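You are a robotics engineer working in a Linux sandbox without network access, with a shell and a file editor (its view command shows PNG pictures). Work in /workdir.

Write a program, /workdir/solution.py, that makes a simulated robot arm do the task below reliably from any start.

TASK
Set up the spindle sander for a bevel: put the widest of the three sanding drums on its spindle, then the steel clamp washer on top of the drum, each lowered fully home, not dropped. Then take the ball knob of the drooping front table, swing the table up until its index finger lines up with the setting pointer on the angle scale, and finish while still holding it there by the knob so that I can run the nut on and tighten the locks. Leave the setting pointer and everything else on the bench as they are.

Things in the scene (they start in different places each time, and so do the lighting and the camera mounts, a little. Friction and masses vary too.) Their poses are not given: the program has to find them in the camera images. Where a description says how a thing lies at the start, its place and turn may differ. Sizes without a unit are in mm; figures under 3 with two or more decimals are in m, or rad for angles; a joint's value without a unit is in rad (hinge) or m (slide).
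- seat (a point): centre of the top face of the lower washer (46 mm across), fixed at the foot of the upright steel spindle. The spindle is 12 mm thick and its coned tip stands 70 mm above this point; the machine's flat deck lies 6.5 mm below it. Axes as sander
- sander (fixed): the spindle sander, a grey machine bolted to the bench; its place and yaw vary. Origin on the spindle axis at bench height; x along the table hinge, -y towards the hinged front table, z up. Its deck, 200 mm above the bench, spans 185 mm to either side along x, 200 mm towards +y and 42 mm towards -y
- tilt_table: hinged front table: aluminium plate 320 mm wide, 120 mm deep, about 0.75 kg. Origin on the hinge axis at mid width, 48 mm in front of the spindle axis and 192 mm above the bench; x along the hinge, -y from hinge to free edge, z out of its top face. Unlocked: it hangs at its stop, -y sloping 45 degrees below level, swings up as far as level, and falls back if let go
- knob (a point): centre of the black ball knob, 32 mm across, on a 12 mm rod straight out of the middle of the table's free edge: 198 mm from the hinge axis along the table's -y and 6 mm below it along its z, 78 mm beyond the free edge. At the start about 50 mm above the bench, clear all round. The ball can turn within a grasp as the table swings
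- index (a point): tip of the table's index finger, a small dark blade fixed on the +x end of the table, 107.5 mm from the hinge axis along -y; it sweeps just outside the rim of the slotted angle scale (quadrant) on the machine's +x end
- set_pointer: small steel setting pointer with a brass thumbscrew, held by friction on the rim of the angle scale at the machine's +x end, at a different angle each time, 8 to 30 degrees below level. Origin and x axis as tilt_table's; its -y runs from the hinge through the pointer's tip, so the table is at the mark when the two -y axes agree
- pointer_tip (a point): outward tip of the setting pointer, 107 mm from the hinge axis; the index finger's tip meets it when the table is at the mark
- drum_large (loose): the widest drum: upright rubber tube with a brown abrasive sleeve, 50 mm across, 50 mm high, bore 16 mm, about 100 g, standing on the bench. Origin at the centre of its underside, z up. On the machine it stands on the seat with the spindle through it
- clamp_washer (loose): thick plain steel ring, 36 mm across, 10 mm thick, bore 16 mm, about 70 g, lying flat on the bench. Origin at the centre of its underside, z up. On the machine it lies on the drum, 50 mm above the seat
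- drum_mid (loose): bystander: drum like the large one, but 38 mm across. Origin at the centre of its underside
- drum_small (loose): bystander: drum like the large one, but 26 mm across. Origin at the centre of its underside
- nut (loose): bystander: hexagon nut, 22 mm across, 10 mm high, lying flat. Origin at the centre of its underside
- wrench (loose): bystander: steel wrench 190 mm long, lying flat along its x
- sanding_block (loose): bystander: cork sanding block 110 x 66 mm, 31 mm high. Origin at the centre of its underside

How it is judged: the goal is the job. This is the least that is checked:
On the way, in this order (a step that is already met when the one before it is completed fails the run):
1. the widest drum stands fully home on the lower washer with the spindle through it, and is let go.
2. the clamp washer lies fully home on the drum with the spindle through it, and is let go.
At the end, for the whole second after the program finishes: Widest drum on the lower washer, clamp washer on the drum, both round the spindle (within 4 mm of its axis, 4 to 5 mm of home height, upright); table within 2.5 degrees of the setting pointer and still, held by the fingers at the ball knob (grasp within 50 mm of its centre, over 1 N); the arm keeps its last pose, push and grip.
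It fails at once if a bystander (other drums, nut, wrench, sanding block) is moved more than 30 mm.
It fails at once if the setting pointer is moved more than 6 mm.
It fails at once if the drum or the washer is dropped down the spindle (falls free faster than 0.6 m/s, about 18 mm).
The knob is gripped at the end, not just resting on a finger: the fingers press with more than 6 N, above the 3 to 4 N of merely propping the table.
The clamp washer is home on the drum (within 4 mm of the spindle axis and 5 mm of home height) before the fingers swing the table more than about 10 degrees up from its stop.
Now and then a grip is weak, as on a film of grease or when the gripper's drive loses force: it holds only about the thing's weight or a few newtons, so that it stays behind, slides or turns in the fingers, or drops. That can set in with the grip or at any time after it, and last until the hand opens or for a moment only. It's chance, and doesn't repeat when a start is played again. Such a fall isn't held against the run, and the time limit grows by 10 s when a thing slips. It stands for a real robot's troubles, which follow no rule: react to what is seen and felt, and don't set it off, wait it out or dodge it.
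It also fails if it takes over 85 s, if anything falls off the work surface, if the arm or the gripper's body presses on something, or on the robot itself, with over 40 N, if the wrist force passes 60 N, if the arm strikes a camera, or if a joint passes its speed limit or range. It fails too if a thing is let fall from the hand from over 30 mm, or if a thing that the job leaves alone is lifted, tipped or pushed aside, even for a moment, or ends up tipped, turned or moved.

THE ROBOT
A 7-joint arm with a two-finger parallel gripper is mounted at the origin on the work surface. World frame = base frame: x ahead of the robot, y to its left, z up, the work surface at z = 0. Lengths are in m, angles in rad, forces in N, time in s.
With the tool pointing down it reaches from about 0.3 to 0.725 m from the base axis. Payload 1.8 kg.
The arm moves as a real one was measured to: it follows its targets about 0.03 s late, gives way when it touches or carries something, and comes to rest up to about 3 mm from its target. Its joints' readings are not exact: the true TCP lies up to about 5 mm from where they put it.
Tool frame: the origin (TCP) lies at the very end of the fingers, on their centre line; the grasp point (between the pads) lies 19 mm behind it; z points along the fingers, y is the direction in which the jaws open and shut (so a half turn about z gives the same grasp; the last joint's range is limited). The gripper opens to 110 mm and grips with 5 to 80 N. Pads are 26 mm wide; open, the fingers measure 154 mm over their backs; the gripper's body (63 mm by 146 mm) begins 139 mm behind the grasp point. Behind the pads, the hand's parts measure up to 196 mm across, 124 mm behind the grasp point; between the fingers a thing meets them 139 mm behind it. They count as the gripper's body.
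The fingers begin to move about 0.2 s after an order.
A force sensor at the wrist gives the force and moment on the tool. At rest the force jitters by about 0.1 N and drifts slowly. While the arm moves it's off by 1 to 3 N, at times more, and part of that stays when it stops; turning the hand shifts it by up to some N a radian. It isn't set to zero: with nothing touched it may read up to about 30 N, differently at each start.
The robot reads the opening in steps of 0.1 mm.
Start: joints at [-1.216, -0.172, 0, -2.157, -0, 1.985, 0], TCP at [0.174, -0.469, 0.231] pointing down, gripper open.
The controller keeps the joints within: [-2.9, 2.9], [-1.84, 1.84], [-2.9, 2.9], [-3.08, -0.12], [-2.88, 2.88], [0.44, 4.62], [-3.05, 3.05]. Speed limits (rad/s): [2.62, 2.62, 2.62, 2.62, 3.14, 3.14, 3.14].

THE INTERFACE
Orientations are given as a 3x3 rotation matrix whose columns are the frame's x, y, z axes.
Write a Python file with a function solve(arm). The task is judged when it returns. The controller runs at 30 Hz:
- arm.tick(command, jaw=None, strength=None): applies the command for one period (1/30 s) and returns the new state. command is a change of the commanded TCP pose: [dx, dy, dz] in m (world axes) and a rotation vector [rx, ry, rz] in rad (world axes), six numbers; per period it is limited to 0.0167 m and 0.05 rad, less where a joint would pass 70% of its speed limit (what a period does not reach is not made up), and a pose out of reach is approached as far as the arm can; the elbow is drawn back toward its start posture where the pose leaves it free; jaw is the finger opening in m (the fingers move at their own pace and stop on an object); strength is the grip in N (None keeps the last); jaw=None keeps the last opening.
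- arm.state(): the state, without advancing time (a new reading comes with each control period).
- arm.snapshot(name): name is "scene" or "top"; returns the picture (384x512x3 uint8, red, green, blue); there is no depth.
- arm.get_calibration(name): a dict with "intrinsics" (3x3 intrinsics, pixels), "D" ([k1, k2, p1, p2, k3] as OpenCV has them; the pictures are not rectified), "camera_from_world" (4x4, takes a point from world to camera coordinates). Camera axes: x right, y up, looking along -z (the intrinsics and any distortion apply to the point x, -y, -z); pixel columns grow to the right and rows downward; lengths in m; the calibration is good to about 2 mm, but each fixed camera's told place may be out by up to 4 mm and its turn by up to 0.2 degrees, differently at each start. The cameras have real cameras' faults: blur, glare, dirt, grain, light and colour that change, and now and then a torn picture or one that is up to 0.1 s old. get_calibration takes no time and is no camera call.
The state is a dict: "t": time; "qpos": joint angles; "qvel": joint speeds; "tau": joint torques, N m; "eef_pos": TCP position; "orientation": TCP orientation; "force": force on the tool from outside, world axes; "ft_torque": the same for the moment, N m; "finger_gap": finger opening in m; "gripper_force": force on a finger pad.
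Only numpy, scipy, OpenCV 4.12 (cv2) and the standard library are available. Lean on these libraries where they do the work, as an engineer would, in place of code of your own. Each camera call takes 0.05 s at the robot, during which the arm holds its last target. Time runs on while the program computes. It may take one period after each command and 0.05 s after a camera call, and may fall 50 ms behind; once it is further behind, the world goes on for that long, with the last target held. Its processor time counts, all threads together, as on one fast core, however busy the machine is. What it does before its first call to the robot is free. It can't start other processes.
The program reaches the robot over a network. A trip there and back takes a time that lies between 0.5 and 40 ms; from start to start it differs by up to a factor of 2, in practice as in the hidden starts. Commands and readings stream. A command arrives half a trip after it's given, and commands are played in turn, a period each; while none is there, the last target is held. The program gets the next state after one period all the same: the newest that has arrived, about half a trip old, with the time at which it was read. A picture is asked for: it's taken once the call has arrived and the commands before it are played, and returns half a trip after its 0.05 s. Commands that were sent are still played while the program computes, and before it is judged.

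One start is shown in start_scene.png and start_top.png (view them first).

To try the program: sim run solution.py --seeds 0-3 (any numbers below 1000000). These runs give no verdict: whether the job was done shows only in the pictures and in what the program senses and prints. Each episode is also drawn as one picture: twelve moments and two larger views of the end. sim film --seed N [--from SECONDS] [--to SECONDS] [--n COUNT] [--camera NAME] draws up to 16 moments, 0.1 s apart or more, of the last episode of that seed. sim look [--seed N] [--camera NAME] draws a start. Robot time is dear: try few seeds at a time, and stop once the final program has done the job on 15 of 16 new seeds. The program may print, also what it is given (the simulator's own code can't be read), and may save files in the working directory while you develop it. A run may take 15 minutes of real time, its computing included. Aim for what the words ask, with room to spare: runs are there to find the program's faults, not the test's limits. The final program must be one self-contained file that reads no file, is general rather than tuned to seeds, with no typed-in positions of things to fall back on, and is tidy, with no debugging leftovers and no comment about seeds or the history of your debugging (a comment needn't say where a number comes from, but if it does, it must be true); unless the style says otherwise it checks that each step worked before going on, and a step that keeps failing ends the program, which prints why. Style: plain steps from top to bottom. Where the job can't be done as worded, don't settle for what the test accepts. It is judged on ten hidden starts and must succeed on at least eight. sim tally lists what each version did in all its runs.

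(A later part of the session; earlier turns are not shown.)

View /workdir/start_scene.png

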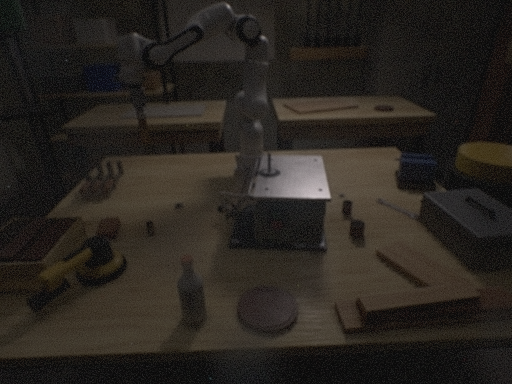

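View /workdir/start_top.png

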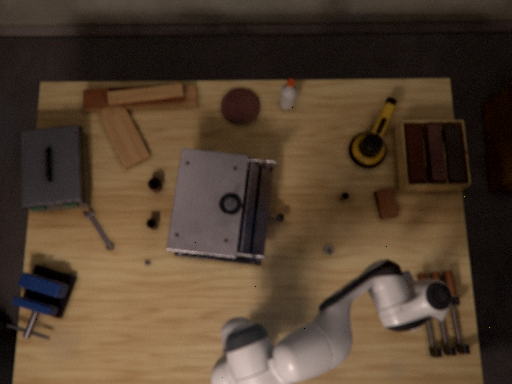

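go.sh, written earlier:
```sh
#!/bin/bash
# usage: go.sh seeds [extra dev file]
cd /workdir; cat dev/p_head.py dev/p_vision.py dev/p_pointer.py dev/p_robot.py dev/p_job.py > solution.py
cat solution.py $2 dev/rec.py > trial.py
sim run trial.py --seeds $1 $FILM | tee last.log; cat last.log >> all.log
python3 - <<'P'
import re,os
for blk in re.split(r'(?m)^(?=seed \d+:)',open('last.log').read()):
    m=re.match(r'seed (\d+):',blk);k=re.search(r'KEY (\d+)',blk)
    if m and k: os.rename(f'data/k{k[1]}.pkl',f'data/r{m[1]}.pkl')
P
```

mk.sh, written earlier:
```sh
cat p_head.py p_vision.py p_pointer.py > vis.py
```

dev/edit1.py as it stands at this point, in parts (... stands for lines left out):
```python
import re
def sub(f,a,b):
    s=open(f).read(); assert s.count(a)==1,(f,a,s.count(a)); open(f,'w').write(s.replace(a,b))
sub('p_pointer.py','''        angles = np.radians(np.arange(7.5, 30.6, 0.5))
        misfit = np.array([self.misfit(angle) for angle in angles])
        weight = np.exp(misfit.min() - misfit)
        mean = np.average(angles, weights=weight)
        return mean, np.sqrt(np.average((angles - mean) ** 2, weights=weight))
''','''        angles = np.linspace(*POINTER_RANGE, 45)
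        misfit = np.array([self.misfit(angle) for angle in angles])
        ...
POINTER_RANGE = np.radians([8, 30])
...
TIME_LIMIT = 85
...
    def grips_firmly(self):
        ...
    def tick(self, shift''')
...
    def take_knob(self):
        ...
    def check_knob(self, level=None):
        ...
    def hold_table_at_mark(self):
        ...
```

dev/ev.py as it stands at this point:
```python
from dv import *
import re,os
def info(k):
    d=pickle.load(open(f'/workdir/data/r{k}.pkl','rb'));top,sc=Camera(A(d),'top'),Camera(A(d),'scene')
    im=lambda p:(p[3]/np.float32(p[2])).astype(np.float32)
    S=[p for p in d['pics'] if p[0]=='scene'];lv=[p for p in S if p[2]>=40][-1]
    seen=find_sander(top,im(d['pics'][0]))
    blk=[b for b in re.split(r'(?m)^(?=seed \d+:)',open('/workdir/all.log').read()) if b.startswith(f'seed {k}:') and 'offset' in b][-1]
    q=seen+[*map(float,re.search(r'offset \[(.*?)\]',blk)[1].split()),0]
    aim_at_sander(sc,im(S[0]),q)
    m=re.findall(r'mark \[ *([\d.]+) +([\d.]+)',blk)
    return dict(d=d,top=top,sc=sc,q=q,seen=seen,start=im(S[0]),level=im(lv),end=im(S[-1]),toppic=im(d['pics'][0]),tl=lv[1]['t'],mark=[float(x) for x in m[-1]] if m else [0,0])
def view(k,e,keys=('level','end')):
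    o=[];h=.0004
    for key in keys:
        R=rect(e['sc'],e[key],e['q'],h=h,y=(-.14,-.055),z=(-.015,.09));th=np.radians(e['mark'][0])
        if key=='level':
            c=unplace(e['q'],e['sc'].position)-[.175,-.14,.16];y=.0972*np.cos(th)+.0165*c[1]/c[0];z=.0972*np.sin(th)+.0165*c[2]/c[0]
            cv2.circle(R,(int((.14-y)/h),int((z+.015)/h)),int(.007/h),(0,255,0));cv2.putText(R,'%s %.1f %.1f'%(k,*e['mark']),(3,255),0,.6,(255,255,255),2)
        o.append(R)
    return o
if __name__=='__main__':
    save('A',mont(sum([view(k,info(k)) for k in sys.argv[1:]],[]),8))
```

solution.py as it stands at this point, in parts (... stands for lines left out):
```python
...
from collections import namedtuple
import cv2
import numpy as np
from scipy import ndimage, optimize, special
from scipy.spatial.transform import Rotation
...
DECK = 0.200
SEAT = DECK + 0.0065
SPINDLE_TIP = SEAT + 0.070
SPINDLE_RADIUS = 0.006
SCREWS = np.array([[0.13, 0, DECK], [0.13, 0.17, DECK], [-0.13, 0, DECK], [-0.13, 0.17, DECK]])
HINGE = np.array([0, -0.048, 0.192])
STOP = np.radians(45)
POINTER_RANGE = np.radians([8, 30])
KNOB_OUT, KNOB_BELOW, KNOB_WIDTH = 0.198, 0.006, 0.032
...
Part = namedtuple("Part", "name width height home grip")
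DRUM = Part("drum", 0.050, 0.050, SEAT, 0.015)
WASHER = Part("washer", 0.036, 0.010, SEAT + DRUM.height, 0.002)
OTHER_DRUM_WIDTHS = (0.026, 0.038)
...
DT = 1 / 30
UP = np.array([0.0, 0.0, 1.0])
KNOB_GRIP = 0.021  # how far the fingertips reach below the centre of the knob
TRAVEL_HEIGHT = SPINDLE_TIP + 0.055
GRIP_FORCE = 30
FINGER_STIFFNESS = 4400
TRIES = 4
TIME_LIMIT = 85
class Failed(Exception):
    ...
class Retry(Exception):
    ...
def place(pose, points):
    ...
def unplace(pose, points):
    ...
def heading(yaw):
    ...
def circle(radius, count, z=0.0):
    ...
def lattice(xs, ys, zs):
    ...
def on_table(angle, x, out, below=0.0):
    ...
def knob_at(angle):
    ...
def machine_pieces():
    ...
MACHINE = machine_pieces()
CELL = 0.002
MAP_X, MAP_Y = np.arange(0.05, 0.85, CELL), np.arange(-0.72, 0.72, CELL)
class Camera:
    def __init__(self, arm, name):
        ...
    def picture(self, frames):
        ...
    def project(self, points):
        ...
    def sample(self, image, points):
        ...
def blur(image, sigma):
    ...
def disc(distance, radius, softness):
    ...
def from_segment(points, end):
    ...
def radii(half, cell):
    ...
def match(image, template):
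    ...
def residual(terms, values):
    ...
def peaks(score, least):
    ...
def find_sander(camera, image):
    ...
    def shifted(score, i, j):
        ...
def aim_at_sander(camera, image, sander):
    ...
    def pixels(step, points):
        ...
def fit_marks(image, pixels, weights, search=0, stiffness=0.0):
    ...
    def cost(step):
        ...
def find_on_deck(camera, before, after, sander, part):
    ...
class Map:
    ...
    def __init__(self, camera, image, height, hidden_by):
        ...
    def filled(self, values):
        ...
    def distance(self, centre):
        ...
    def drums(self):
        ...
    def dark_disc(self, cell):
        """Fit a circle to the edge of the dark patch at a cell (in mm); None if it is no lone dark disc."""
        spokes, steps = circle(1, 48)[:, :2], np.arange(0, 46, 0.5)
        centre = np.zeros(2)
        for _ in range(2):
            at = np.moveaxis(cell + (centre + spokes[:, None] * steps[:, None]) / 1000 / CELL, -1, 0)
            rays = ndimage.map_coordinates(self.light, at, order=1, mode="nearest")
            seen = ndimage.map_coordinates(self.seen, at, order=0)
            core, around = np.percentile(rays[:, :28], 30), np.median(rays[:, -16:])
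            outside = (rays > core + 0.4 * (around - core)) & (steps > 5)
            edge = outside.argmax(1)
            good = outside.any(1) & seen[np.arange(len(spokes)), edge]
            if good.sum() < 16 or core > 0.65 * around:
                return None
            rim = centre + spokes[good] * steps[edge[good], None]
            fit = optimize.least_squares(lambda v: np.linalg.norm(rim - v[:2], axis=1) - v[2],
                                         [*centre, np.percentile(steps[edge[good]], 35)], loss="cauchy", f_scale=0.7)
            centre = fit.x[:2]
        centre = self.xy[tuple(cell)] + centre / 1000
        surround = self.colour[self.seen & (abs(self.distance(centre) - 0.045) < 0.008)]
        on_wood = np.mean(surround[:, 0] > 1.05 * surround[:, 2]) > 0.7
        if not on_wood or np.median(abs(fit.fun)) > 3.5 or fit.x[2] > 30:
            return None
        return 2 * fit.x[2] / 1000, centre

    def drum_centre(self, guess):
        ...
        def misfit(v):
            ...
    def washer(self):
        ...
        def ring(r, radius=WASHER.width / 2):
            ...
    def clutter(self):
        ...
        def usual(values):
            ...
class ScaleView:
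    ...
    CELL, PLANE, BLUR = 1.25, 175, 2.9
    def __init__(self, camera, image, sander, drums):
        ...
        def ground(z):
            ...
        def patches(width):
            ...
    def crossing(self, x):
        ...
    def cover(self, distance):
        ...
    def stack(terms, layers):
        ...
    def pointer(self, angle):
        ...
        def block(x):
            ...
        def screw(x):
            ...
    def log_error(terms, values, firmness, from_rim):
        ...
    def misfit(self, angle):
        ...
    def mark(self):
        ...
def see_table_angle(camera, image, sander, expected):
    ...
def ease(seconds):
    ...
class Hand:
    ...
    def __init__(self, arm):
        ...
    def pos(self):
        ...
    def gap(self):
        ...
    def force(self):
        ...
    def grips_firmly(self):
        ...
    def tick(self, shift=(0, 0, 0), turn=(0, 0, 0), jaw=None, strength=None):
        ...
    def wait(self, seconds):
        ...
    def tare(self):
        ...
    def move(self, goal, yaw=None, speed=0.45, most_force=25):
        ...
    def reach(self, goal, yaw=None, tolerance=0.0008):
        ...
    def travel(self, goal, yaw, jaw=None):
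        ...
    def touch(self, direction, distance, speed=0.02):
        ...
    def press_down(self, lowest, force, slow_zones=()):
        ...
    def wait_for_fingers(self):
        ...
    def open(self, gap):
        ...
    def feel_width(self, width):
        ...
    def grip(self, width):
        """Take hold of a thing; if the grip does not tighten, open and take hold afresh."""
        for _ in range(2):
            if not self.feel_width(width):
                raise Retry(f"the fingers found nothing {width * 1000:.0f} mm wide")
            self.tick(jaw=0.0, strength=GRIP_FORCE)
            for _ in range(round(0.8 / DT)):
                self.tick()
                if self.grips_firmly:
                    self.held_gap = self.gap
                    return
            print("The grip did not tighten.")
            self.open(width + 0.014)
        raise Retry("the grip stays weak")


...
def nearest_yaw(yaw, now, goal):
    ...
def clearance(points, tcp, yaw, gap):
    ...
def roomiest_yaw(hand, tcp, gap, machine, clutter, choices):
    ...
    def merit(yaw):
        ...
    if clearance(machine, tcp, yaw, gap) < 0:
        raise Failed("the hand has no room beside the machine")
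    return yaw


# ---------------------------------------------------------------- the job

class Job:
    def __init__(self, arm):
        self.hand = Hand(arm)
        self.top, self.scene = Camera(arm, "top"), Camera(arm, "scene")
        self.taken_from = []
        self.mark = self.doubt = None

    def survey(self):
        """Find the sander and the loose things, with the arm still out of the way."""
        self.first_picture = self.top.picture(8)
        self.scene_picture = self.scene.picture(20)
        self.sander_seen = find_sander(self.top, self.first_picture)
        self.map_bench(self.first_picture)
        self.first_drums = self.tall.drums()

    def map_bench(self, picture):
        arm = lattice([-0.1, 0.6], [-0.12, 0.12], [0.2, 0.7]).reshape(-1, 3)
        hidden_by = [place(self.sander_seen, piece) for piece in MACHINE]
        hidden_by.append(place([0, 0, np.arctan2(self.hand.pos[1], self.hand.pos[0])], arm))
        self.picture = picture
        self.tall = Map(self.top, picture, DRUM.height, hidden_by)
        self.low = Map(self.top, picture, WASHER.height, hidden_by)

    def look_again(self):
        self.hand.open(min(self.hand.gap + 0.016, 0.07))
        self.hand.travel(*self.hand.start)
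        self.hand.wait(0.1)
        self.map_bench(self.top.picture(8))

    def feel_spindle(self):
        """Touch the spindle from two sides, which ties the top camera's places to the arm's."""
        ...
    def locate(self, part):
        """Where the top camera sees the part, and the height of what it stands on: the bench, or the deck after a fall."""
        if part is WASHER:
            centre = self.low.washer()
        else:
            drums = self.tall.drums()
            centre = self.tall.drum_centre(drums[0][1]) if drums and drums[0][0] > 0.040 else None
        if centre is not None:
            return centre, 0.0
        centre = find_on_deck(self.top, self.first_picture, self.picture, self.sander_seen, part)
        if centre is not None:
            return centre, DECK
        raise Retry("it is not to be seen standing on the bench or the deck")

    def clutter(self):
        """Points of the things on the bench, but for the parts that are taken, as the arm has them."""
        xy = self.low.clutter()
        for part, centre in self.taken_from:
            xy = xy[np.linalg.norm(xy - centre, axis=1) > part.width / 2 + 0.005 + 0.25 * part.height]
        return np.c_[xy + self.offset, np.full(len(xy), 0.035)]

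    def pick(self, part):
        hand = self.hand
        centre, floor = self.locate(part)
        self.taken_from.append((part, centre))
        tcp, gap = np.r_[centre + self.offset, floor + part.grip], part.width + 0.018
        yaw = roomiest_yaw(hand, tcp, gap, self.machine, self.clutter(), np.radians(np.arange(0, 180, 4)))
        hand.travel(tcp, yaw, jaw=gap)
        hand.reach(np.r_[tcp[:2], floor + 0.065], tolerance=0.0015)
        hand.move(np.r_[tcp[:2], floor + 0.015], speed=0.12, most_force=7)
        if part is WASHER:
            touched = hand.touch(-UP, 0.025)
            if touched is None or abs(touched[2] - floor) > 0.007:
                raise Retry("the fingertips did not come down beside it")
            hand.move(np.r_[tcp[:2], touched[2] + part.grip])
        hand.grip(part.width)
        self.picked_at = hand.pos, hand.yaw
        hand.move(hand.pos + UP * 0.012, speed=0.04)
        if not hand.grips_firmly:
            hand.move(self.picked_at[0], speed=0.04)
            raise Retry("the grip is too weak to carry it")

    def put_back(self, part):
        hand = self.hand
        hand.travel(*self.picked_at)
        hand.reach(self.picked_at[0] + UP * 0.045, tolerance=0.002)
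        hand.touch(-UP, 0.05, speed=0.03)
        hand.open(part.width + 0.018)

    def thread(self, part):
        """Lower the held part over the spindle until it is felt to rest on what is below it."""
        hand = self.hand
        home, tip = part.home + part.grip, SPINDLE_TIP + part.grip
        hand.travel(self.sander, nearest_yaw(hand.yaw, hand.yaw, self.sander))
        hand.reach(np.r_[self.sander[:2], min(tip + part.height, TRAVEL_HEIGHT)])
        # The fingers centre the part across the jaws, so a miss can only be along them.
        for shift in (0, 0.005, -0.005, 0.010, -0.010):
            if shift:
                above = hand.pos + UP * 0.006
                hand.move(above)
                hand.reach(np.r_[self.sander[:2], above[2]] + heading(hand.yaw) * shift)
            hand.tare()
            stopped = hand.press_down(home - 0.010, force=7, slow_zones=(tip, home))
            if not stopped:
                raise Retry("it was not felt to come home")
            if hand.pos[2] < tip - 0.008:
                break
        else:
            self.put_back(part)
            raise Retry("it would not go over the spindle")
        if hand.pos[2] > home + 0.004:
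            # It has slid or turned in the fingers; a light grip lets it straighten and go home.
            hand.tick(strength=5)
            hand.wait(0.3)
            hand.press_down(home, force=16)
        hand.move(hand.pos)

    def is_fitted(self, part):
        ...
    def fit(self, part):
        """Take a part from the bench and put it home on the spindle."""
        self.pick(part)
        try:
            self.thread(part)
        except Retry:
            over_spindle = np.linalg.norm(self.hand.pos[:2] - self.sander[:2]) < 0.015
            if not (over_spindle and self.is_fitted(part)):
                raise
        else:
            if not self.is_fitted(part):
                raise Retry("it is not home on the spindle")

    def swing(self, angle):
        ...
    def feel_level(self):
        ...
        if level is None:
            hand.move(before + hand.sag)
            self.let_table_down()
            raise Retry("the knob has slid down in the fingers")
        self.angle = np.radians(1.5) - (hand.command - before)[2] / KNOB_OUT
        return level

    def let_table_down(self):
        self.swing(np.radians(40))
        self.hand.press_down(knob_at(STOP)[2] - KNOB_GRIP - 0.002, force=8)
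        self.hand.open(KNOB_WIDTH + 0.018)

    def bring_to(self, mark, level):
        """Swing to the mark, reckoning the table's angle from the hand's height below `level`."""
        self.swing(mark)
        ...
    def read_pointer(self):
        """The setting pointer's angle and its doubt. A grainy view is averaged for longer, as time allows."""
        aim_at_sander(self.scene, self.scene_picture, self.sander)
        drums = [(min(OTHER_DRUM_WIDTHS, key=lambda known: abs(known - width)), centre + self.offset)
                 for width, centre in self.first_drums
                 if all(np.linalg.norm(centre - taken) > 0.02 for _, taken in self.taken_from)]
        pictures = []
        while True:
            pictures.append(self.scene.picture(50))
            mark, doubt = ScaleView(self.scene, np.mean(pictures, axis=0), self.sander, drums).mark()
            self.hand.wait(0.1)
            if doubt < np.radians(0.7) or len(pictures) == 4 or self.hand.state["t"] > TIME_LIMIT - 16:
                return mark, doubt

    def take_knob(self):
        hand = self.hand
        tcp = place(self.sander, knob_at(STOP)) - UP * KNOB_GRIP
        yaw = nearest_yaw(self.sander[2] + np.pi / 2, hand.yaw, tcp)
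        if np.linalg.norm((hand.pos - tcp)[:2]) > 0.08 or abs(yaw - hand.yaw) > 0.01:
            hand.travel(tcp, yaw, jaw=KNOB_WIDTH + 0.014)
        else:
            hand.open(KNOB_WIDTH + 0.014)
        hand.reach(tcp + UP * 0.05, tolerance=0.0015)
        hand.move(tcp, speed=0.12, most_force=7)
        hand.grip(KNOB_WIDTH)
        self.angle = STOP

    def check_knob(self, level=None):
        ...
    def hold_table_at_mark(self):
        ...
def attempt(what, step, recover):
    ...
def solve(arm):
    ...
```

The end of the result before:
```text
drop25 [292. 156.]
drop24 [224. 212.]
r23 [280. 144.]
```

```bash
cd /workdir/dev; sed -i 's/;TRIES=2/;TRIES=3/' f_w.py; ./go.sh 25 dev/f_w.py | grep -v -e KEY -e printed; sed -i 's/0.16/0.22/' f_w.py;  ./go.sh 21 dev/f_w.py | grep -v -e KEY -e printed
```

```text
seed 25: ran (70.48 s, 1.23 s of it while the program computed)
  peaks (forces smoothed over 0.04 s; joint_speed as a share of its limit): {'wrist_N': 8.32, 'joint_speed': 0.69}
    offset [ 0.00700448 -0.00305284]
    pick drum [ 0.45238242 -0.44606773  0.015     ] 0.6283185307179586 0.1632465745118733 0.02717230933007781 10.4583
    press True [ 1.9  1.1 -0.4] [-0.5  0.4  5.9] 24.225
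    pick washer [0.54049567 0.43962247 0.002     ] -0.7679448708775047 0.1021730699296077 0.024988393814419446 26.125
    The grip did not tighten.
    FAULT 37.7833
    fitting the washer: it slipped out of the fingers
    pick washer [0.44287268 0.07985405 0.202     ] -1.186823891356144 0.021275502842085146 1.0 41.25
    press True [-1.4  1.3 -1.3] [-1.1  0.8  5.7] 52.3083
    knob 0.10553860331764056 54.2083
    touch level [ 429.2 -215.5  164.8] 61.7417
    level [-1.8  0.7 -0.2]
    mark [18.29  0.42] 64.6417
    touch level [ 429.2 -215.5  164.8] 65.975
    seen 18.89 30.057845832780004 [-0.4 -0.5  2.3]
    Done: the table is held at the pointer, which was read as 18.3 +/- 0.4 degrees below level.
seed 25 drawn, picture: /workdir/pics/film_61_25.png
1 run
seed 21: ran (77.55 s, 1.15 s of it while the program computed)
  peaks (forces smoothed over 0.04 s; joint_speed as a share of its limit): {'wrist_N': 7.8, 'joint_speed': 0.61}
    offset [-0.00318193 -0.00902176]
    pick drum [ 0.57893775 -0.34050368  0.015     ] 1.2566370614359172 0.03855900220787639 0.016810204401365603 9.575
    press True [-0.6  0.3 -0.4] [-1.4  0.4  6.2] 21.9333
    pick washer [0.51027027 0.4900508  0.002     ] 1.2566370614359172 0.31405452764826813 0.024955667820767642 23.8333
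    FAULT 34.2
    fitting the washer: it slipped out of the fingers
    pick washer [0.50916214 0.00138865 0.202     ] -1.186823891356144 0.04671714685669214 1.0 38.3
    press True [-1.3 -0.4 -1.1] [-1.4  0.6  5.9] 50.4833
    knob -0.005171171834210845 52.3833
    touch level [ 440.9 -344.   165. ] 59.8833
    level [-1.4  0.4 -0. ]
    mark [28.81  3.48] 62.725
    mark [28.82  5.18] 65.5667
    mark [29.04  4.52] 68.3833
    mark [29.1   2.95] 71.2167
    touch level [ 440.8 -343.9  164.9] 72.5167
    seen 29.5 30.05700114648789 [-0.2  0.1  1.4]
    Done: the table is held at the pointer, which was read as 29.1 +/- 3.0 degrees below level.
seed 21 drawn, picture: /workdir/pics/film_62_21.png
1 run
```

```bash
cd /workdir/dev; cat > f_k.py <<'E'

# dev: let go of the drum on the spindle, of the washer above the tip, and of the knob near level
_tick=Hand.tick
todo=[lambda h:h.gap>0.04 and h.pos[2]<0.26 and h.was_up, lambda h:0.0285<h.gap<0.04 and h.pos[2]<0.295 and h.was_up, lambda h:h.gap<0.0285 and h.pos[2]>0.15]
def tick(self,shift=(0,0,0),turn=(0,0,0),jaw=None,strength=None):
    self.was_up=bool(self.held_gap) and (getattr(self,'was_up',False) or self.pos[2]>0.32)
    if todo and self.held_gap and todo[0](self):
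        todo.pop(0);self.n=9;jaw=self.gap+0.012;print('FAULT',self.state['t'])
    elif getattr(self,'n',0):
        self.n-=1
        if not self.n: jaw=0.0
    return _tick(self,shift,turn,jaw,strength)
Hand.tick=tick
E
./go.sh 26 dev/f_k.py | grep -v -e KEY -e printed
```

```text
seed 26: ran (61.59 s, 1.16 s of it while the program computed)
  peaks (forces smoothed over 0.04 s; joint_speed as a share of its limit): {'wrist_N': 10.81, 'joint_speed': 0.42}
    offset [ 0.00659355 -0.00393595]
    pick drum [0.49900862 0.37957338 0.015     ] 0.3490658503988659 0.14233777616256588 0.027064290271361216 10.1667
    FAULT 22.4833
    press True [ 0.6  0.2 12.2] [-1.8  0.3  6.8] 23.3167
    pick washer [ 0.53051099 -0.28979366  0.002     ] -1.0471975511965979 0.015556364292520726 0.03308297054176841 26.6833
    FAULT 36.875
    knob 0.0941908181189817 39.7417
    FAULT 45.6417
    raising the table: it slipped out of the fingers
    knob 0.0941908181189817 46.7417
    touch level [ 480.5 -326.6  165. ] 52.7417
    level [-1.5  0.2  0. ]
    mark [21.1   0.47] 55.6083
    touch level [ 480.5 -326.6  165. ] 56.9083
    seen 20.9 30.05397462286055 [-0.4 -0.5  1.5]
    Done: the table is held at the pointer, which was read as 21.1 +/- 0.5 degrees below level.
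seed 26 drawn, picture: /workdir/pics/film_63_26.png
1 run
```

```bash
cd /workdir/dev; cat > edit4.py <<'E'
exec(open('edit1.py').read().split("sub('p_pointer")[0])
sub('p_job.py','len(pictures) == 4 or self.hand.state["t"] > TIME_LIMIT - 16','len(pictures) == 3 or self.hand.state["t"] > TIME_LIMIT - 20')
sub('p_job.py','"""Where the top camera sees the part, and the height of what it stands on: the bench, or the deck after a fall."""','"""Where the top camera sees the part, and the height of the bench or (after a fall) the deck under it."""')
sub('p_job.py','''class Job:
    def __init__(self, arm):
        self.hand = Hand(arm)
        self.top, self.scene = Camera(arm, "top"), Camera(arm, "scene")
        self.taken_from = []
        self.mark = self.doubt = None
''','''class Job:
    """The steps of the job, in the order in which they are done, and what each finds out for the next."""

    def __init__(self, arm):
        self.hand = Hand(arm)
        self.top, self.scene = Camera(arm, "top"), Camera(arm, "scene")
        self.taken_from = []
        self.mark = self.doubt = None
''')
sub('p_job.py','''    def look_again(self):
''','''    def look_again(self):
        """Let go, take the arm out of the top camera's way and map the bench anew."""
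''')
sub('p_job.py','''    def pick(self, part):
''','''    def pick(self, part):
        """Grip the part low down, and lift it a little to try the grip."""
''')
sub('p_job.py','''    def put_back(self, part):
        hand = self.hand
''','''    def put_back(self, part):
        """Set the held part down where it was taken from."""
        hand = self.hand
''')
sub('p_job.py','''    def let_table_down(self):
''','''    def let_table_down(self):
        """Lower the table onto its stop and let go of the knob."""
''')
sub('p_job.py','''    def take_knob(self):
''','''    def take_knob(self):
        """Grip the ball from above, with the jaws along the hinge so that it can turn between the pads."""
''')
sub('p_job.py','''        self.hand.wait(0.1)
        if slid or''','''        self.hand.wait(0.1)
        if slid or''')
E
python3 edit4.py; cat > f_s.py <<'E'

# dev: make the grip on the knob weak once it is near level
_tick=Hand.tick
todo=[1]
def tick(self,shift=(0,0,0),turn=(0,0,0),jaw=None,strength=None):
    if todo and self.held_gap and self.gap<0.0285 and 0.15<self.pos[2]<0.17 and self.state['t']>41:
        todo.pop(0);strength=6;print('FAULT',self.state['t'])
    return _tick(self,shift,turn,jaw,strength)
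Hand.tick=tick
E
./go.sh 27 dev/f_s.py | grep -v -e KEY -e printed; awk 'length>120' ../solution.py; python3 -m pyflakes ../solution.py
```

```text
seed 27: ran (71.89 s, 1.0 s of it while the program computed)
  peaks (forces smoothed over 0.04 s; joint_speed as a share of its limit): {'wrist_N': 7.9, 'joint_speed': 0.43}
    offset [0.00196052 0.00091373]
    pick drum [0.5413953  0.25210589 0.015     ] 1.53588974175501 0.023364945964809758 -0.01329149595695579 10.7083
    press True [-0.5 -0.4 -0.5] [-1.4 -0.6  6. ] 23.25
    pick washer [ 0.49776237 -0.29268228  0.002     ] 1.53588974175501 0.07168979054077596 0.1108474474320863 25.15
    press True [-0.1  0.1 -1.2] [-1.3 -0.2  5.5] 37.9583
    knob 0.09000478824259475 39.8583
    FAULT 46.5583
    touch level [ 505.8 -251.6  165.5] 47.7583
    level [-1.6 -0.1  0.5]
    mark [24.24  0.69] 50.5583
    touch level [ 505.8 -251.6  165.5] 51.8583
    raising the table: the grip on the knob is weak
    knob 0.09000478824259475 56.4583
    touch level [ 505.8 -251.3  165.2] 62.9917
    level [-1.6  0.3  0.2]
    mark [24.03  0.61] 65.775
    touch level [ 505.8 -251.2  165.2] 67.1083
    seen 24.83 30.046873732935637 [-0.2 -0.2  3.2]
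    Done: the table is held at the pointer, which was read as 24.0 +/- 0.6 degrees below level.
seed 27 drawn, picture: /workdir/pics/film_64_27.png
1 run
```

```bash
cd /workdir/dev; cat > edit5.py <<'E'
exec(open('edit1.py').read().split("sub('p_pointer")[0])
sub('p_job.py','''        hand.grip(part.width)
        self.picked_at = hand.pos, hand.yaw
        hand.move(hand.pos + UP * 0.012, speed=0.04)
        if not hand.grips_firmly:
            hand.move(self.picked_at[0], speed=0.04)
            raise Retry("the grip is too weak to carry it")
''','''        for _ in range(2):
            hand.grip(part.width)
            self.picked_at = hand.pos, hand.yaw
            hand.move(hand.pos + UP * 0.012, speed=0.04)
            if hand.grips_firmly:
                return
            print(f"The grip on the {part.name} weakened, so it is set down again.")
            hand.move(self.picked_at[0], speed=0.04)
            hand.open(gap)
        raise Retry("the grip is too weak to carry it")
''')
sub('p_job.py','''        else:
            self.put_back(part)
            raise Retry("it would not go over the spindle")
''','''        else:
            raise Retry("it would not go over the spindle")
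''')
sub('p_job.py','''        self.pick(part)
        try:
            self.thread(part)
        except Retry:
            over_spindle = np.linalg.norm(self.hand.pos[:2] - self.sander[:2]) < 0.015
            if not (over_spindle and self.is_fitted(part)):
                raise
''','''        hand = self.hand
        self.pick(part)
        try:
            self.thread(part)
        except Retry:
            if hand.held_gap and hand.pos[2] > part.home + part.grip + 0.005:
                self.put_back(part)
                raise
            # A part that slips out over the spindle may well have gone home.
            if np.linalg.norm(hand.pos[:2] - self.sander[:2]) > 0.015 or not self.is_fitted(part):
                raise
''')
sub('p_job.py','''        hand.reach(self.picked_at[0] + UP * 0.045, tolerance=0.002)
        hand.touch(-UP, 0.05, speed=0.03)
''','''        hand.reach(self.picked_at[0] + UP * part.height, tolerance=0.002)
        hand.touch(-UP, part.height + 0.005, speed=0.03)
''')
E
python3 edit5.py; cd ..; cat dev/p_head.py dev/p_vision.py dev/p_pointer.py dev/p_robot.py dev/p_job.py | grep -v "#DBG" > solution.py; python3 -m pyflakes solution.py;  awk 'length>120' solution.py; sed -n '/^class Job/,$p' solution.py; cat dev/getfilm.py; grep -n "^# ---" -B3 -A2 solution.py
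```

```text
class Job:
    """The steps of the job, in the order in which they are done, and what each finds out for the next."""

    def __init__(self, arm):
        self.hand = Hand(arm)
        self.top, self.scene = Camera(arm, "top"), Camera(arm, "scene")
        self.taken_from = []
        self.mark = self.doubt = None

    def survey(self):
        """Find the sander and the loose things, with the arm still out of the way."""
        self.first_picture = self.top.picture(8)
        self.scene_picture = self.scene.picture(20)
        self.sander_seen = find_sander(self.top, self.first_picture)
        self.map_bench(self.first_picture)
        self.first_drums = self.tall.drums()

    def map_bench(self, picture):
        arm = lattice([-0.1, 0.6], [-0.12, 0.12], [0.2, 0.7]).reshape(-1, 3)
        hidden_by = [place(self.sander_seen, piece) for piece in MACHINE]
        hidden_by.append(place([0, 0, np.arctan2(self.hand.pos[1], self.hand.pos[0])], arm))
        self.picture = picture
        self.tall = Map(self.top, picture, DRUM.height, hidden_by)
        self.low = Map(self.top, picture, WASHER.height, hidden_by)

    def look_again(self):
        """Let go, take the arm out of the top camera's way and map the bench anew."""
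        self.hand.open(min(self.hand.gap + 0.016, 0.07))
        self.hand.travel(*self.hand.start)
        self.hand.wait(0.1)
        self.map_bench(self.top.picture(8))

    def feel_spindle(self):
        """Touch the spindle from two sides, which ties the top camera's places to the arm's."""
        hand = self.hand
        spot = np.r_[self.sander_seen[:2], SPINDLE_TIP - 0.03]
        hand.travel(spot, hand.yaw, jaw=0.056)
        hand.move(spot, speed=0.2, most_force=10)
        for count, turn in enumerate((0, np.pi / 2, -np.pi / 2)):
            hand.move(spot, hand.yaw + turn)
            hand.wait(0.1)
            side = heading(hand.yaw + np.pi / 2)
            touched = hand.touch(side, 0.045, speed=0.03)
            if touched is None:
                raise Retry("the fingers did not meet the spindle")
            bend = -hand.force @ side / FINGER_STIFFNESS
            error = (touched - spot) @ side - (hand.gap / 2 - SPINDLE_RADIUS + bend)
            spot = spot + side * error
            hand.move(spot)
            if count > 0 and abs(error) < 0.009:
                break
        self.sander = np.r_[spot[:2], self.sander_seen[2]]
        self.offset = spot[:2] - self.sander_seen[:2]
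        self.machine = place(self.sander, np.vstack(MACHINE))

    def locate(self, part):
        """Where the top camera sees the part, and the height of the bench or (after a fall) the deck under it."""
        if part is WASHER:
            centre = self.low.washer()
        else:
            drums = self.tall.drums()
            centre = self.tall.drum_centre(drums[0][1]) if drums and drums[0][0] > 0.040 else None
        if centre is not None:
            return centre, 0.0
        centre = find_on_deck(self.top, self.first_picture, self.picture, self.sander_seen, part)
        if centre is not None:
            return centre, DECK
        raise Retry("it is not to be seen standing on the bench or the deck")

    def clutter(self):
        """Points of the things on the bench, but for the parts that are taken, as the arm has them."""
        xy = self.low.clutter()
        for part, centre in self.taken_from:
            xy = xy[np.linalg.norm(xy - centre, axis=1) > part.width / 2 + 0.005 + 0.25 * part.height]
        return np.c_[xy + self.offset, np.full(len(xy), 0.035)]

    def pick(self, part):
        """Grip the part low down, and lift it a little to try the grip."""
        hand = self.hand
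        centre, floor = self.locate(part)
        self.taken_from.append((part, centre))
        tcp, gap = np.r_[centre + self.offset, floor + part.grip], part.width + 0.018
        yaw = roomiest_yaw(hand, tcp, gap, self.machine, self.clutter(), np.radians(np.arange(0, 180, 4)))
        hand.travel(tcp, yaw, jaw=gap)
        hand.reach(np.r_[tcp[:2], floor + 0.065], tolerance=0.0015)
        hand.move(np.r_[tcp[:2], floor + 0.015], speed=0.12, most_force=7)
        if part is WASHER:
            touched = hand.touch(-UP, 0.025)
            if touched is None or abs(touched[2] - floor) > 0.007:
                raise Retry("the fingertips did not come down beside it")
            hand.move(np.r_[tcp[:2], touched[2] + part.grip])
        for _ in range(2):
            hand.grip(part.width)
            self.picked_at = hand.pos, hand.yaw
            hand.move(hand.pos + UP * 0.012, speed=0.04)
            if hand.grips_firmly:
                return
            print(f"The grip on the {part.name} weakened, so it is set down again.")
            hand.move(self.picked_at[0], speed=0.04)
            hand.open(gap)
        raise Retry("the grip is too weak to carry it")

    def put_back(self, part):
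        """Set the held part down where it was taken from."""
        hand = self.hand
        hand.travel(*self.picked_at)
        hand.reach(self.picked_at[0] + UP * part.height, tolerance=0.002)
        hand.touch(-UP, part.height + 0.005, speed=0.03)
        hand.open(part.width + 0.018)

    def thread(self, part):
        """Lower the held part over the spindle until it is felt to rest on what is below it."""
        hand = self.hand
        home, tip = part.home + part.grip, SPINDLE_TIP + part.grip
        hand.travel(self.sander, nearest_yaw(hand.yaw, hand.yaw, self.sander))
        hand.reach(np.r_[self.sander[:2], min(tip + part.height, TRAVEL_HEIGHT)])
        # The fingers centre the part across the jaws, so a miss can only be along them.
        for shift in (0, 0.005, -0.005, 0.010, -0.010):
            if shift:
                above = hand.pos + UP * 0.006
                hand.move(above)
                hand.reach(np.r_[self.sander[:2], above[2]] + heading(hand.yaw) * shift)
            hand.tare()
            stopped = hand.press_down(home - 0.010, force=7, slow_zones=(tip, home))
            if not stopped:
                raise Retry("it was not felt to come home")
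            if hand.pos[2] < tip - 0.008:
                break
        else:
            raise Retry("it would not go over the spindle")
        if hand.pos[2] > home + 0.004:
            # It has slid or turned in the fingers; a light grip lets it straighten and go home.
            hand.tick(strength=5)
            hand.wait(0.3)
            hand.press_down(home, force=16)
        hand.move(hand.pos)

    def is_fitted(self, part):
        """Pinch the spindle where the part belongs, and let go again."""
        hand, gap = self.hand, part.width + 0.016
        hand.open(gap)
        spot = np.r_[self.sander[:2], part.home + part.grip + 0.002]
        if np.linalg.norm(hand.pos - spot) > 0.005:
            hand.move(spot, speed=0.1, most_force=7)
        fitted = hand.feel_width(part.width)
        hand.open(gap)
        return fitted

    def fit(self, part):
        """Take a part from the bench and put it home on the spindle."""
        hand = self.hand
        self.pick(part)
        try:
            self.thread(part)
        except Retry:
            if hand.held_gap and hand.pos[2] > part.home + part.grip + 0.005:
                self.put_back(part)
                raise
            # A part that slips out over the spindle may well have gone home.
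            if np.linalg.norm(hand.pos[:2] - self.sander[:2]) > 0.015 or not self.is_fitted(part):
                raise
        else:
            if not self.is_fitted(part):
                raise Retry("it is not home on the spindle")

    def swing(self, angle):
        """Carry the held knob along its arc to a table angle."""
        angles = self.angle + (angle - self.angle) * ease(max(abs(angle - self.angle) / 0.35, 0.3))
        for step in np.diff(place(self.sander, knob_at(angles)), axis=0):
            self.hand.tick(step)
        self.angle = angle

    def feel_level(self):
        """Raise the table lightly against its upper stop; return the hand's place with the table level."""
        hand = self.hand
        self.swing(np.radians(1.5))
        before = hand.command
        level = hand.touch(UP, 0.018, speed=0.015)
        if level is None:
            hand.move(before + hand.sag)
            self.let_table_down()
            raise Retry("the knob has slid down in the fingers")
        self.angle = np.radians(1.5) - (hand.command - before)[2] / KNOB_OUT
        return level

    def let_table_down(self):
        """Lower the table onto its stop and let go of the knob."""
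        self.swing(np.radians(40))
        self.hand.press_down(knob_at(STOP)[2] - KNOB_GRIP - 0.002, force=8)
        self.hand.open(KNOB_WIDTH + 0.018)

    def bring_to(self, mark, level):
        """Swing to the mark, reckoning the table's angle from the hand's height below `level`."""
        self.swing(mark)
        for _ in range(3):
            self.hand.wait(0.25)
            short = (self.hand.pos[2] - level[2] - (knob_at(mark) - knob_at(0.0))[2]) / (KNOB_OUT * np.cos(mark))
            if abs(short) < np.radians(0.15):
                break
            self.swing(self.angle + short)

    def read_pointer(self):
        """The setting pointer's angle and its doubt. A grainy view is averaged for longer, as time allows."""
        aim_at_sander(self.scene, self.scene_picture, self.sander)
        drums = [(min(OTHER_DRUM_WIDTHS, key=lambda known: abs(known - width)), centre + self.offset)
                 for width, centre in self.first_drums
                 if all(np.linalg.norm(centre - taken) > 0.02 for _, taken in self.taken_from)]
        pictures = []
        while True:
            pictures.append(self.scene.picture(50))
            mark, doubt = ScaleView(self.scene, np.mean(pictures, axis=0), self.sander, drums).mark()
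            self.hand.wait(0.1)
            if doubt < np.radians(0.7) or len(pictures) == 3 or self.hand.state["t"] > TIME_LIMIT - 20:
                return mark, doubt

    def take_knob(self):
        """Grip the ball from above, with the jaws along the hinge so that it can turn between the pads."""
        hand = self.hand
        tcp = place(self.sander, knob_at(STOP)) - UP * KNOB_GRIP
        yaw = nearest_yaw(self.sander[2] + np.pi / 2, hand.yaw, tcp)
        if np.linalg.norm((hand.pos - tcp)[:2]) > 0.08 or abs(yaw - hand.yaw) > 0.01:
            hand.travel(tcp, yaw, jaw=KNOB_WIDTH + 0.014)
        else:
            hand.open(KNOB_WIDTH + 0.014)
        hand.reach(tcp + UP * 0.05, tolerance=0.0015)
        hand.move(tcp, speed=0.12, most_force=7)
        hand.grip(KNOB_WIDTH)
        self.angle = STOP

    def check_knob(self, level=None):
        """Make sure of the grip on the knob; given `level`, also that the knob has not slid since it was felt."""
        slid = level is not None and abs(self.feel_level()[2] - level[2]) > 0.0015
        self.hand.wait(0.1)
        if slid or not self.hand.grips_firmly:
            self.let_table_down()
            raise Retry("the grip on the knob is weak")

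    def hold_table_at_mark(self):
        """Swing the table up to level, where the pointer is in plain view, and then down to the pointer."""
        self.take_knob()
        level = self.feel_level()
        if self.mark is None:
            reading = self.read_pointer()
            self.check_knob(level)
            self.mark, self.doubt = reading
        self.bring_to(self.mark, level)
        seen = see_table_angle(self.scene, self.scene.picture(10), self.sander, self.mark)
        if seen is None or abs(seen - self.mark) > np.radians(1.5):
            self.check_knob(level)
            self.bring_to(self.mark, level)
        self.check_knob()


def attempt(what, step, recover):
    """Do a step; after a mishap, recover and try it again a few times."""
    for count in range(TRIES):
        try:
            if count:
                recover()
            return step()
        except Retry as mishap:
            print(f"{what}: {mishap}")
    raise Failed(f"{what} kept failing")


def solve(arm):
    job = Job(arm)
    try:
        job.survey()
        attempt("finding the spindle", job.feel_spindle, job.look_again)
        attempt("fitting the drum", lambda: job.fit(DRUM), job.look_again)
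        attempt("fitting the washer", lambda: job.fit(WASHER), job.look_again)
        attempt("raising the table", job.hold_table_at_mark, lambda: job.hand.wait(0.5))
        print(f"Done: the table is held at the pointer, which was read as {np.degrees(job.mark):.1f} "
              f"+/- {np.degrees(job.doubt):.1f} degrees below level.")
    except Failed as reason:
        print(f"Stopped: {reason}.")
from dv import *
import subprocess,os
from concurrent.futures import ThreadPoolExecutor
def film(k,ts):
    fr=[]
    for a in ts:
        f=subprocess.run(f'sim film --seed {k} --from {a} --to {a+.3} --n 2',shell=True,capture_output=True,text=True,cwd='/workdir').stdout.split()[-1]
        im=cv2.imread(f)[...,::-1].astype(np.float32);fr+=[im[:,:600],im[:,600:]];os.remove(f)
    return np.array(fr)
if __name__=='__main__':
  for k in map(int,sys.argv[1:]):
    d=pickle.load(open(f'../data/r{k}.pkl','rb'));p=[p for p in d['pics'] if p[0]=='scene' and p[2]>=40][-1];t=p[1]['t']
    F=film(k,[t+.3,t+1.2]);print(k,t,F.std(0)[200:300,200:300].mean());np.save(f'../data/f{k}.npy',F.mean(0))
44-    """A try went wrong in a way that another try may mend."""
45-
46-
47:# ---------------------------------------------------------------- geometry
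48-
49-def place(pose, points):
--
95-MACHINE = machine_pieces()
96-
97-
98:# ---------------------------------------------------------------- vision
99-
100-CELL = 0.002
--
452-    return angles[20 + best] if darkness[best] > 0.05 else None
453-
454-
455:# ---------------------------------------------------------------- motion
456-
457-def ease(seconds):
--
603-        raise Retry("the grip stays weak")
604-
605-
606:# ---------------------------------------------------------------- grasp planning
607-
608-def nearest_yaw(yaw, now, goal):
--
635-    return yaw
636-
637-
638:# ---------------------------------------------------------------- the job
639-
640-class Job:
```

```bash
cd /workdir; md5sum solution.py; sim run solution.py --seeds 28-33 | tee final.log
```

```text
63591e9e55819c8b91891626b2bf1c40  solution.py
seed 28: ran (61.89 s, 1.07 s of it while the program computed)
  peaks (forces smoothed over 0.04 s; joint_speed as a share of its limit): {'wrist_N': 8.21, 'joint_speed': 0.74}
  printed:
    Done: the table is held at the pointer, which was read as 19.1 +/- 1.4 degrees below level.
seed 29: ran (56.44 s, 0.76 s of it while the program computed)
  peaks (forces smoothed over 0.04 s; joint_speed as a share of its limit): {'wrist_N': 8.63, 'joint_speed': 0.58}
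  printed:
    Done: the table is held at the pointer, which was read as 9.0 +/- 0.5 degrees below level.
seed 30: ran (57.61 s, 0.78 s of it while the program computed)
  peaks (forces smoothed over 0.04 s; joint_speed as a share of its limit): {'wrist_N': 6.82, 'joint_speed': 0.44}
  printed:
    Done: the table is held at the pointer, which was read as 25.2 +/- 0.4 degrees below level.
seed 31: ran (59.16 s, 0.53 s of it while the program computed)
  peaks (forces smoothed over 0.04 s; joint_speed as a share of its limit): {'wrist_N': 7.64, 'joint_speed': 0.6}
  printed:
    The grip did not tighten.
    Done: the table is held at the pointer, which was read as 8.8 +/- 0.2 degrees below level.
seed 32: ran (58.73 s, 0.78 s of it while the program computed)
  peaks (forces smoothed over 0.04 s; joint_speed as a share of its limit): {'wrist_N': 7.98, 'joint_speed': 0.71}
  printed:
    Done: the table is held at the pointer, which was read as 18.9 +/- 0.3 degrees below level.
seed 33: ran (56.01 s, 0.49 s of it while the program computed)
  peaks (forces smoothed over 0.04 s; joint_speed as a share of its limit): {'wrist_N': 7.2, 'joint_speed': 0.55}
  printed:
    Done: the table is held at the pointer, which was read as 15.6 +/- 0.3 degrees below level.
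seed 28 drawn, picture: /workdir/pics/film_70_28.png
seed 29 drawn, picture: /workdir/pics/film_70_29.png
seed 30 drawn, picture: /workdir/pics/film_70_30.png
seed 31 drawn, picture: /workdir/pics/film_70_31.png
seed 32 drawn, picture: /workdir/pics/film_70_32.png
seed 33 drawn, picture: /workdir/pics/film_70_33.png
6 run
```

```bash
cd /workdir/dev; sh mk.sh; cat > calprobe.py <<'E'
import numpy as np,pickle
def solve(arm):
    cal={n:arm.get_calibration(n) for n in('scene','top')}
    top=np.mean([arm.snapshot('top') for _ in range(4)],0).astype(np.float32)
    k='%05d'%(abs(cal['top']['camera_from_world'][1,3])*1e8%1e5);print('KEY',k)
    pickle.dump(dict(cal=cal,top=top),open(f'/workdir/data/c{k}.pkl','wb'))
E
cat > check.py <<'E'
from getfilm import *
import re
log=open('../final.log').read();ks=list(map(int,sys.argv[1:]));out=[];big=[]
for k in ks:
    blk=[b for b in re.split(r'(?m)^(?=seed \d+:)',log) if b.startswith(f'seed {k}: ran')][-1]
    T=float(re.search(r'ran \(([\d.]+)',blk)[1]);m=re.search(r'read as ([\d.]+)',blk);m=float(m[1]) if m else 20
    fn=f'../data/chk{k}.pkl'
    if not os.path.exists(fn):
        F=film(k,[T-6.2,T-7.2,T-10.5,T-11.5,T-.35]).astype(np.uint8)
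        o=subprocess.run(f'sim run dev/calprobe.py --seeds {k}',shell=True,capture_output=True,text=True,cwd='/workdir').stdout
        d=pickle.load(open('../data/c%s.pkl'%re.search(r'KEY (\d+)',o)[1],'rb'));d['F']=F;pickle.dump(d,open(fn,'wb'))
    d=pickle.load(open(fn,'rb'));F=np.float32(d['F']).reshape(5,2,450,600,3).mean(1)
    top=Camera(A(d),'top');q=find_sander(top,d['top'])
    cal=d['cal'];K=cal['scene']['intrinsics'];K[:2]*=600/512*.98;K[:2,2]=[299.5,224.5];cal['scene']['D']*=0
    fc=Camera(A(d),'scene');aim_at_sander(fc,F[-1],q)
    h=.00025;R=[rect(fc,f,q,h=h,y=(-.13,-.06),z=(-.012,.075)) for f in F]
    dark=[r[20:70,60:110].mean() for r in R[:4]];i=int(np.argmin(dark));lv=[j for j in range(4) if abs(R[j]-R[i])[:150].mean()<7];level=F[lv].mean(0)
    w=ScaleView(fc,level,q,[]);w.BLUR=2.2;p=np.degrees(w.mark());s=see_table_angle(fc,F[-1],q,np.radians(m))
    print(k,'program',m,'| film pointer %.1f +/- %.1f'%tuple(p),'| film table',s and round(np.degrees(s),1),lv)
    e=unplace(q,fc.position)-[.175,-.14,.16]
    a=rect(fc,level,q,h=h,y=(-.13,-.06),z=(-.012,.075));c=np.repeat((100+6*blur(a[...,0]-a[...,2]-.33*a.mean(2),4))[...,None],3,2)
    for I in (a,c):
        for t in (m-2.5,m+2.5):
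            th=np.radians(t);y=.0972*np.cos(th)+.0165*e[1]/e[0];z=.0972*np.sin(th)+.0165*e[2]/e[0];cv2.circle(I,(int((.13-y)/h),int((z+.012)/h)),3,(0,255,0),-1)
    cv2.putText(a,str(k),(3,330),0,.8,(255,255,255),2)
    u,v=fc.project(place(q,[0,-.09,.19])).astype(int);z=cv2.resize(F[-1][v-60:v+56,u-70:u+50],(360,348),interpolation=cv2.INTER_CUBIC);z=z/z.mean()*110
    out.append(np.hstack([a,c,R[-1],z]))
save('A',np.vstack(out) if len(out)<4 else mont(out,2))
E
OMP_NUM_THREADS=1 python3 check.py 28 29 30 31 32 33
```

View /tmp/A.png

```text
28 program 19.1 | film pointer 20.2 +/- 4.8 | film table 18.9 [0, 1, 2, 3]
29 program 9.0 | film pointer 9.1 +/- 1.8 | film table 8.8 [0, 1]
30 program 25.2 | film pointer 25.8 +/- 0.4 | film table 25.6 [0, 1]
31 program 8.8 | film pointer 9.0 +/- 0.3 | film table 9.6 [0, 1]
32 program 18.9 | film pointer 18.5 +/- 0.4 | film table 19.1 [0, 1]
33 program 15.6 | film pointer 15.9 +/- 0.3 | film table 15.8 [0, 1]
```

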